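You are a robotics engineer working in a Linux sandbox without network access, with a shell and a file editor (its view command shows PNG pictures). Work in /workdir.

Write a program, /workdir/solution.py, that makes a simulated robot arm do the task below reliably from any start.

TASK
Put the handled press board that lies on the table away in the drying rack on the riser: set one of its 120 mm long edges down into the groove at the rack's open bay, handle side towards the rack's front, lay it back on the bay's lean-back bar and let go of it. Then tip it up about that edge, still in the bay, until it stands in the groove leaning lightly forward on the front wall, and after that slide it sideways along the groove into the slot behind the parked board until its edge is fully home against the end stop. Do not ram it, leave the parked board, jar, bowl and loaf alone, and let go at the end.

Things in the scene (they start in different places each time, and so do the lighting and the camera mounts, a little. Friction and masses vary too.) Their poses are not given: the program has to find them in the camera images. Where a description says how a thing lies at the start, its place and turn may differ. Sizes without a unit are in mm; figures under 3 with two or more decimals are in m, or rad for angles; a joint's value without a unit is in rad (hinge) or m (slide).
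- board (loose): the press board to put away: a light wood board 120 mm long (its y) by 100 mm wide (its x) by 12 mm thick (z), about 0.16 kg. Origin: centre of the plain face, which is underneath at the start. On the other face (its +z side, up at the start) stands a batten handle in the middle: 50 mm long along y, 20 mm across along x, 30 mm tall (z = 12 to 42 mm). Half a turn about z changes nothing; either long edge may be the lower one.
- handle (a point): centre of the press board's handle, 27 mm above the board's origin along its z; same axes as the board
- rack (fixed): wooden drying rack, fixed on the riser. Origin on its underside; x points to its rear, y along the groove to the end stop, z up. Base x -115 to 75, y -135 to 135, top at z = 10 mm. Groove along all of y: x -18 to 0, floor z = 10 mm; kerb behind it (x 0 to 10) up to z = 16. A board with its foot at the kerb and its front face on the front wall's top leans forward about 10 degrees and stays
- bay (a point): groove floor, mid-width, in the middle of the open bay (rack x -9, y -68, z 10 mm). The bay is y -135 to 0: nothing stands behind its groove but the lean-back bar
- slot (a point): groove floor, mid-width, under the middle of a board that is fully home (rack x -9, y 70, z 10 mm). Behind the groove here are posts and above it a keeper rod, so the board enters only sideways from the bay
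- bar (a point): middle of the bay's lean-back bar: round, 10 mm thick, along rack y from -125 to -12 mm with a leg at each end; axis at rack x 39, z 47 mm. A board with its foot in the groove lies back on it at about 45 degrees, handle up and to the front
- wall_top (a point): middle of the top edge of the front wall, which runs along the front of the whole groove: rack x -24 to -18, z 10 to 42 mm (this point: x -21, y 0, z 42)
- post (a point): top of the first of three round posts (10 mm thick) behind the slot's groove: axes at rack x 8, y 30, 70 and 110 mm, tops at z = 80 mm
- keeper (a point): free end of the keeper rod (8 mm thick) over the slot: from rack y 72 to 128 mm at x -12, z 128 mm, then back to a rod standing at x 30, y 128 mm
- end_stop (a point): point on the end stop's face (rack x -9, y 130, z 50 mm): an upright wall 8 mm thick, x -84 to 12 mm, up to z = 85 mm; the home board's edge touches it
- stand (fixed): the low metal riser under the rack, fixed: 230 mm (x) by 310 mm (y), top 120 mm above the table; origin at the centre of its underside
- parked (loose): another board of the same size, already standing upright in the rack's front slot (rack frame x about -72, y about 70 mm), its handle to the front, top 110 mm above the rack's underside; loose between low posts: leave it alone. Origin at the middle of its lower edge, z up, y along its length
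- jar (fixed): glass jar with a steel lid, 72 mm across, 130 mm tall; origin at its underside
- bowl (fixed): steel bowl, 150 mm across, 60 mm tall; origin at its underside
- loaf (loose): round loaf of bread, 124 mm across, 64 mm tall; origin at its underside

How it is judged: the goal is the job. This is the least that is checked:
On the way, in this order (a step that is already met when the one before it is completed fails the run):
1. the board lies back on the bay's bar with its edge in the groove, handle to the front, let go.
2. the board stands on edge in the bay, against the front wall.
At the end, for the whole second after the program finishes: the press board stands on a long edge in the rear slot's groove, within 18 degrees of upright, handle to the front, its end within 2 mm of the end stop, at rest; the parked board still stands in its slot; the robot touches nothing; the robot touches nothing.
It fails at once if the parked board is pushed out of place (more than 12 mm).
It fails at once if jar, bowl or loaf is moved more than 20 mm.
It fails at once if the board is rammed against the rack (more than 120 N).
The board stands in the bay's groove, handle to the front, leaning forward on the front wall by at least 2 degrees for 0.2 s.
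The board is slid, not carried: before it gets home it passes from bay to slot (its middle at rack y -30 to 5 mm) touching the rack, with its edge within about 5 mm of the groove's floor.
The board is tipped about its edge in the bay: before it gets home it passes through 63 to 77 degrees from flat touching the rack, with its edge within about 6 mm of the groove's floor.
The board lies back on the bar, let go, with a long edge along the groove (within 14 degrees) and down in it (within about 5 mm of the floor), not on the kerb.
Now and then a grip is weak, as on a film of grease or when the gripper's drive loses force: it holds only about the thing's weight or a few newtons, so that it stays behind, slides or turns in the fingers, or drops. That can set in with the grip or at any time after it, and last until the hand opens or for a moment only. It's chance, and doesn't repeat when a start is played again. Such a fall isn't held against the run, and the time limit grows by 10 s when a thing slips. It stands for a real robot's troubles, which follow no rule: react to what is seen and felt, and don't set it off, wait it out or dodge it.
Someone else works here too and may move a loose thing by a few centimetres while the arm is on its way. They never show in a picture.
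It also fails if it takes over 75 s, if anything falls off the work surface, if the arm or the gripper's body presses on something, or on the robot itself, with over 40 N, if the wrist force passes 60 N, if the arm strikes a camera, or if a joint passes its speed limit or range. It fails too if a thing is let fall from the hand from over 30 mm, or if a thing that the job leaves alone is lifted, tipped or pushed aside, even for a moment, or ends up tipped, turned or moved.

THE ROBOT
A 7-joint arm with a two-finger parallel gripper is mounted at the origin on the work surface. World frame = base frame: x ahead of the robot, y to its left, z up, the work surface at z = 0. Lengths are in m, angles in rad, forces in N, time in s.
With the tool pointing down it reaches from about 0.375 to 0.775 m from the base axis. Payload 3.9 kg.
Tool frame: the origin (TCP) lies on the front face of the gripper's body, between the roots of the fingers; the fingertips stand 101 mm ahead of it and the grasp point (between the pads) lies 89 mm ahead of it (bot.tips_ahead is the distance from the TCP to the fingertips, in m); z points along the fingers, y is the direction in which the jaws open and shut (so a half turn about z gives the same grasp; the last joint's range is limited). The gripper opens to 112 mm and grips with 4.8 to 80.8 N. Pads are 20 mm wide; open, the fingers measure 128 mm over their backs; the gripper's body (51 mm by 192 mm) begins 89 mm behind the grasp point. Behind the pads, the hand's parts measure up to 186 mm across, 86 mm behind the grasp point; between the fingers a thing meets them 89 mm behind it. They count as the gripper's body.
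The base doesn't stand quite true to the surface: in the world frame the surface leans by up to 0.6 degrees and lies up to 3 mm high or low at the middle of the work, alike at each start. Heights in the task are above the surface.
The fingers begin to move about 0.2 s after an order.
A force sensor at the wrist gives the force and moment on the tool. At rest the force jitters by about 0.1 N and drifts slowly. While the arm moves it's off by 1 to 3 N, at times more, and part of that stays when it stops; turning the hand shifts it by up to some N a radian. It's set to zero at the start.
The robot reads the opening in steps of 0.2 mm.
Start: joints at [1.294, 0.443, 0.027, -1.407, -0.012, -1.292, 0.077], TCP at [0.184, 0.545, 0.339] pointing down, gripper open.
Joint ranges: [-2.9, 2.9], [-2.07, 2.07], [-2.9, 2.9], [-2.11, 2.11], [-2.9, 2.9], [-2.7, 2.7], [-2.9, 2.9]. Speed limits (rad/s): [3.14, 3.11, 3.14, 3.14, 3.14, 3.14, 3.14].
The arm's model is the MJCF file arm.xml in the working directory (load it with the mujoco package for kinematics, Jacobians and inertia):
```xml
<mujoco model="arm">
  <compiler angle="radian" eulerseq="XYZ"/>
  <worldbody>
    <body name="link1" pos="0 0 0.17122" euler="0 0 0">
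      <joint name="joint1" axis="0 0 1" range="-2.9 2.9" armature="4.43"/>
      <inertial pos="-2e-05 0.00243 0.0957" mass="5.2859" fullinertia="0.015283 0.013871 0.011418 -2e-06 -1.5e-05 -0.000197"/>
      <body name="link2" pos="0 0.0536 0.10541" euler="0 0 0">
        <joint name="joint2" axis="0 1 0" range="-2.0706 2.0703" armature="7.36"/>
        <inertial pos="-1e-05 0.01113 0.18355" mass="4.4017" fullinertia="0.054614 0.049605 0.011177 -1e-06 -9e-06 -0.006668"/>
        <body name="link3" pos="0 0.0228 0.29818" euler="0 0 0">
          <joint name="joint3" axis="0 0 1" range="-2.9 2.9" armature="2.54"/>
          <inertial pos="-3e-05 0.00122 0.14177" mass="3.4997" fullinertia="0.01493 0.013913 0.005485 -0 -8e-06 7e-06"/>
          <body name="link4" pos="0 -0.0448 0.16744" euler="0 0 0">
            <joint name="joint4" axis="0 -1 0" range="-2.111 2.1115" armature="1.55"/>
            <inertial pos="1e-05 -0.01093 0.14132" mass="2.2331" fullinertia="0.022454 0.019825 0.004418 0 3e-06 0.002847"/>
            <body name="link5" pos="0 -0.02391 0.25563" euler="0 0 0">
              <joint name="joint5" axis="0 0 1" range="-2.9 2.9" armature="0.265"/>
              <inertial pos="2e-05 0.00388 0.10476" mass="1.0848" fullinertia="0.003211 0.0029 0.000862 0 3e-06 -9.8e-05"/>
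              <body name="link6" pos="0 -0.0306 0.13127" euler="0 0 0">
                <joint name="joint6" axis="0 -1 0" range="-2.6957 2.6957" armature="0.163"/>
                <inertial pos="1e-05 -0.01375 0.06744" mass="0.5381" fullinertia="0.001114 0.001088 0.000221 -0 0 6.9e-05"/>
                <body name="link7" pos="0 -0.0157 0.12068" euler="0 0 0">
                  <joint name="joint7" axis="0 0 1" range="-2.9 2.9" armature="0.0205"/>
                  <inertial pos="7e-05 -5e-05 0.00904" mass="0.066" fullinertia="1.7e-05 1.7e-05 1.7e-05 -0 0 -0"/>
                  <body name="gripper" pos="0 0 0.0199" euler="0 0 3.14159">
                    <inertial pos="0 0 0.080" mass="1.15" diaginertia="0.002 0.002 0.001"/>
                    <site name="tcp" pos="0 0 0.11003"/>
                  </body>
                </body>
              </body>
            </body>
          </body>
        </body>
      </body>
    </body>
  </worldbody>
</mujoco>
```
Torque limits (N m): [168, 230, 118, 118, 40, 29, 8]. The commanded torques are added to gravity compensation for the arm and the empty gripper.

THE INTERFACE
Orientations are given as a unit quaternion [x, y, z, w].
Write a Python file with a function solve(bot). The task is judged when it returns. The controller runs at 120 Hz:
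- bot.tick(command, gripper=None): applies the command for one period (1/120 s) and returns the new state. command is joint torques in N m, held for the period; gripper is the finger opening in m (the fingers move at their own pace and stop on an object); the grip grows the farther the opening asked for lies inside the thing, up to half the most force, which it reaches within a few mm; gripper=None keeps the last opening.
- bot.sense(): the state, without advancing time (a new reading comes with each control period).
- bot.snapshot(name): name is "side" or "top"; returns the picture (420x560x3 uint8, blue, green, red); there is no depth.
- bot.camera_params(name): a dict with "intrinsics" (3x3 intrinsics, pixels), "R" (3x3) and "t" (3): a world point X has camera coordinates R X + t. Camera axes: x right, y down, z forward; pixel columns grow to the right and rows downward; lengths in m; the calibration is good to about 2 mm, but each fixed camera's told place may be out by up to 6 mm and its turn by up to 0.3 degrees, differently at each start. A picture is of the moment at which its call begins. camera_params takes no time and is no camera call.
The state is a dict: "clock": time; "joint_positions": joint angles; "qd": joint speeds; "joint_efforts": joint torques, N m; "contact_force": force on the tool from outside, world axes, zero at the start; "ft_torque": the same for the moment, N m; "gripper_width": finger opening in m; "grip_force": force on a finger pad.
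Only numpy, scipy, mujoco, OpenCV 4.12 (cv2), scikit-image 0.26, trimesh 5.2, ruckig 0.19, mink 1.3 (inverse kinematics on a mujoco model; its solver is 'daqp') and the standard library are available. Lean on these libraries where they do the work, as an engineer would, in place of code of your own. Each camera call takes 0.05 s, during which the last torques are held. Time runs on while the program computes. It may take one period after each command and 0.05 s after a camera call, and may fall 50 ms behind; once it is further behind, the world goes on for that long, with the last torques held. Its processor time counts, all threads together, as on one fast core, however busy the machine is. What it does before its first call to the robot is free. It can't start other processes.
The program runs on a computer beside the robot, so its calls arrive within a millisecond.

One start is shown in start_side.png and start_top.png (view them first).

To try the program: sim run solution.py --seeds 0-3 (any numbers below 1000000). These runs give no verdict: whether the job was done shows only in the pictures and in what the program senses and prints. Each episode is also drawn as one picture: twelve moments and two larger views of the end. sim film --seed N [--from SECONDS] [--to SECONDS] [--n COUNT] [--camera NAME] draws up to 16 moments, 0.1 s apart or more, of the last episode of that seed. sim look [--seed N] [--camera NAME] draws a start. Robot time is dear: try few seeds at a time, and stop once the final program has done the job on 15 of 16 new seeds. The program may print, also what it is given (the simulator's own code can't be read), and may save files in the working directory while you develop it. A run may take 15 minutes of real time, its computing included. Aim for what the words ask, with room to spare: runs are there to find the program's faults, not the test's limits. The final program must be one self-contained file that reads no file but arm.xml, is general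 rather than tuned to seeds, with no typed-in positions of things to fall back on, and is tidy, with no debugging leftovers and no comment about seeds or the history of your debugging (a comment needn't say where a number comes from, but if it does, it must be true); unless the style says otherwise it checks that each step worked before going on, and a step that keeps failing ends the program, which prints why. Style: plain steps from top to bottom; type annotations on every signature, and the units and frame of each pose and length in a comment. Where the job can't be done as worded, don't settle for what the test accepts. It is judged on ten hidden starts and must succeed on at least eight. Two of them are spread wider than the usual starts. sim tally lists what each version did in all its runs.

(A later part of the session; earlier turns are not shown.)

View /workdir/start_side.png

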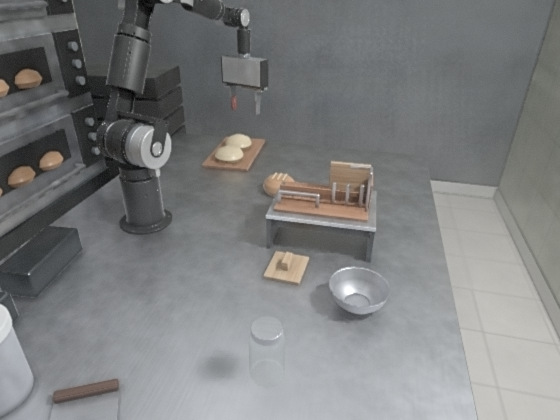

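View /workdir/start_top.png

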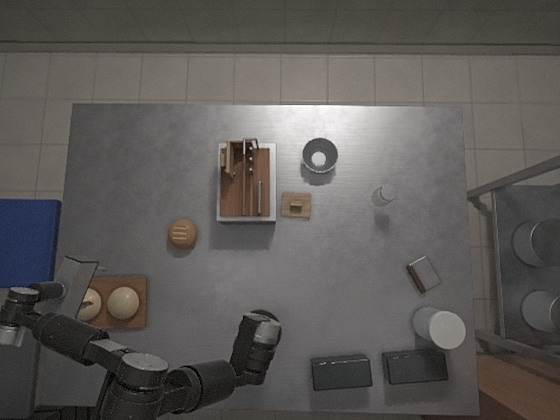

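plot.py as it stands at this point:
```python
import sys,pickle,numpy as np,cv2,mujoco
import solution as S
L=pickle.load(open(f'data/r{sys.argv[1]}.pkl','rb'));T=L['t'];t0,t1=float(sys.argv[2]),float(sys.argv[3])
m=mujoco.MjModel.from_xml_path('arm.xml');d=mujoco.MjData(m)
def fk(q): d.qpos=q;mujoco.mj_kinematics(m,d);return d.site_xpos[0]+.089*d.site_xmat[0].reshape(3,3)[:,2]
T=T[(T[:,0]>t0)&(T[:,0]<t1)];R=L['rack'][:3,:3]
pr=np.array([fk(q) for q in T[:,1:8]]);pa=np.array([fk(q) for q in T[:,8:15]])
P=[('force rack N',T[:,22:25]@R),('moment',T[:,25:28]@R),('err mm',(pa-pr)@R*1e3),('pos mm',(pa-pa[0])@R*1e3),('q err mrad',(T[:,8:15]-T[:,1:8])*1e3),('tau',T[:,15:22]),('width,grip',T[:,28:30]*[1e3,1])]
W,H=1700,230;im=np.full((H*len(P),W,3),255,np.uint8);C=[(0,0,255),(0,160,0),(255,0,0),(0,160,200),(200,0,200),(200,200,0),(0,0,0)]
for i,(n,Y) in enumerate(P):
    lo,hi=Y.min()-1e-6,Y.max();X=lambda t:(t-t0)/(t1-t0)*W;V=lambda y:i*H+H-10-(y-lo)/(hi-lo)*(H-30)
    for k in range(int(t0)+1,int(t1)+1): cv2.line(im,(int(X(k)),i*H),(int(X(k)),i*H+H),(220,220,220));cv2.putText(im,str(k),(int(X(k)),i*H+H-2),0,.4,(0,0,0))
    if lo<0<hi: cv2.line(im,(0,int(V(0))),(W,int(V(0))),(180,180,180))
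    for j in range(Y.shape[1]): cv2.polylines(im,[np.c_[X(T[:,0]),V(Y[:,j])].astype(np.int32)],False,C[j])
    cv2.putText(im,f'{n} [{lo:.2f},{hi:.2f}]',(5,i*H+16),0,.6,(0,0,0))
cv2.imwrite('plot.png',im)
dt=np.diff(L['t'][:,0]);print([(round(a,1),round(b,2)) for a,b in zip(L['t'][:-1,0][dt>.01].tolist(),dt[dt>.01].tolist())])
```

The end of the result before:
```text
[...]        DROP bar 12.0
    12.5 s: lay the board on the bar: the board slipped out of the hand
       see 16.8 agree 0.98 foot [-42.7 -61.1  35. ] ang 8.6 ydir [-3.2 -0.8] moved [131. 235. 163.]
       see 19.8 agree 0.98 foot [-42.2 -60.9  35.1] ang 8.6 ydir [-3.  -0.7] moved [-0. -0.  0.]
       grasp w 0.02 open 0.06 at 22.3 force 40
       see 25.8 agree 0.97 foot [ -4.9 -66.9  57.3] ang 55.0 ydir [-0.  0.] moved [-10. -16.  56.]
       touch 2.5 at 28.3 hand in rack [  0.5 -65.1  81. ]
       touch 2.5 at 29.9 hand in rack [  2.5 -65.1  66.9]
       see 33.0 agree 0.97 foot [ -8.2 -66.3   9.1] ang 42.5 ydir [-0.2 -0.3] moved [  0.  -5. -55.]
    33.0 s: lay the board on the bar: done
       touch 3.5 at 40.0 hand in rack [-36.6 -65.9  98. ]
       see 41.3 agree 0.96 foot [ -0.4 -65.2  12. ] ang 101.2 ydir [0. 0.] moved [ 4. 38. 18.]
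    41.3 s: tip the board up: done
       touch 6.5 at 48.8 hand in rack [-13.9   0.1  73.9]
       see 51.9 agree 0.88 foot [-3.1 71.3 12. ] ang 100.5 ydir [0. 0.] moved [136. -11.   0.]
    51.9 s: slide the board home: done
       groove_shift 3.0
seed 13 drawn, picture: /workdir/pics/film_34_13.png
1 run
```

```bash
cd /workdir; python3 plot.py 11 42 51 >/dev/null; cp plot.png p1.png; python3 plot.py 12 7 25 > /dev/null; python3 - <<'E'
import pickle,numpy as np
T=pickle.load(open('data/r11.pkl','rb'))['t']
for t in(43,45,47,49): print(T[np.searchsorted(T[:,0],t),1:8].round(2))
E
```

View /workdir/p1.png

View /workdir/plot.png

```text
[ 0.97  0.06 -0.61 -2.07 -0.05 -0.9   0.57]
[ 0.9   0.32 -0.76 -1.91  0.22 -0.88  0.23]
[ 0.74  0.49 -0.76 -1.72  0.37 -0.95  0.05]
[ 0.7   0.54 -0.76 -1.65  0.4  -0.98  0.01]
```

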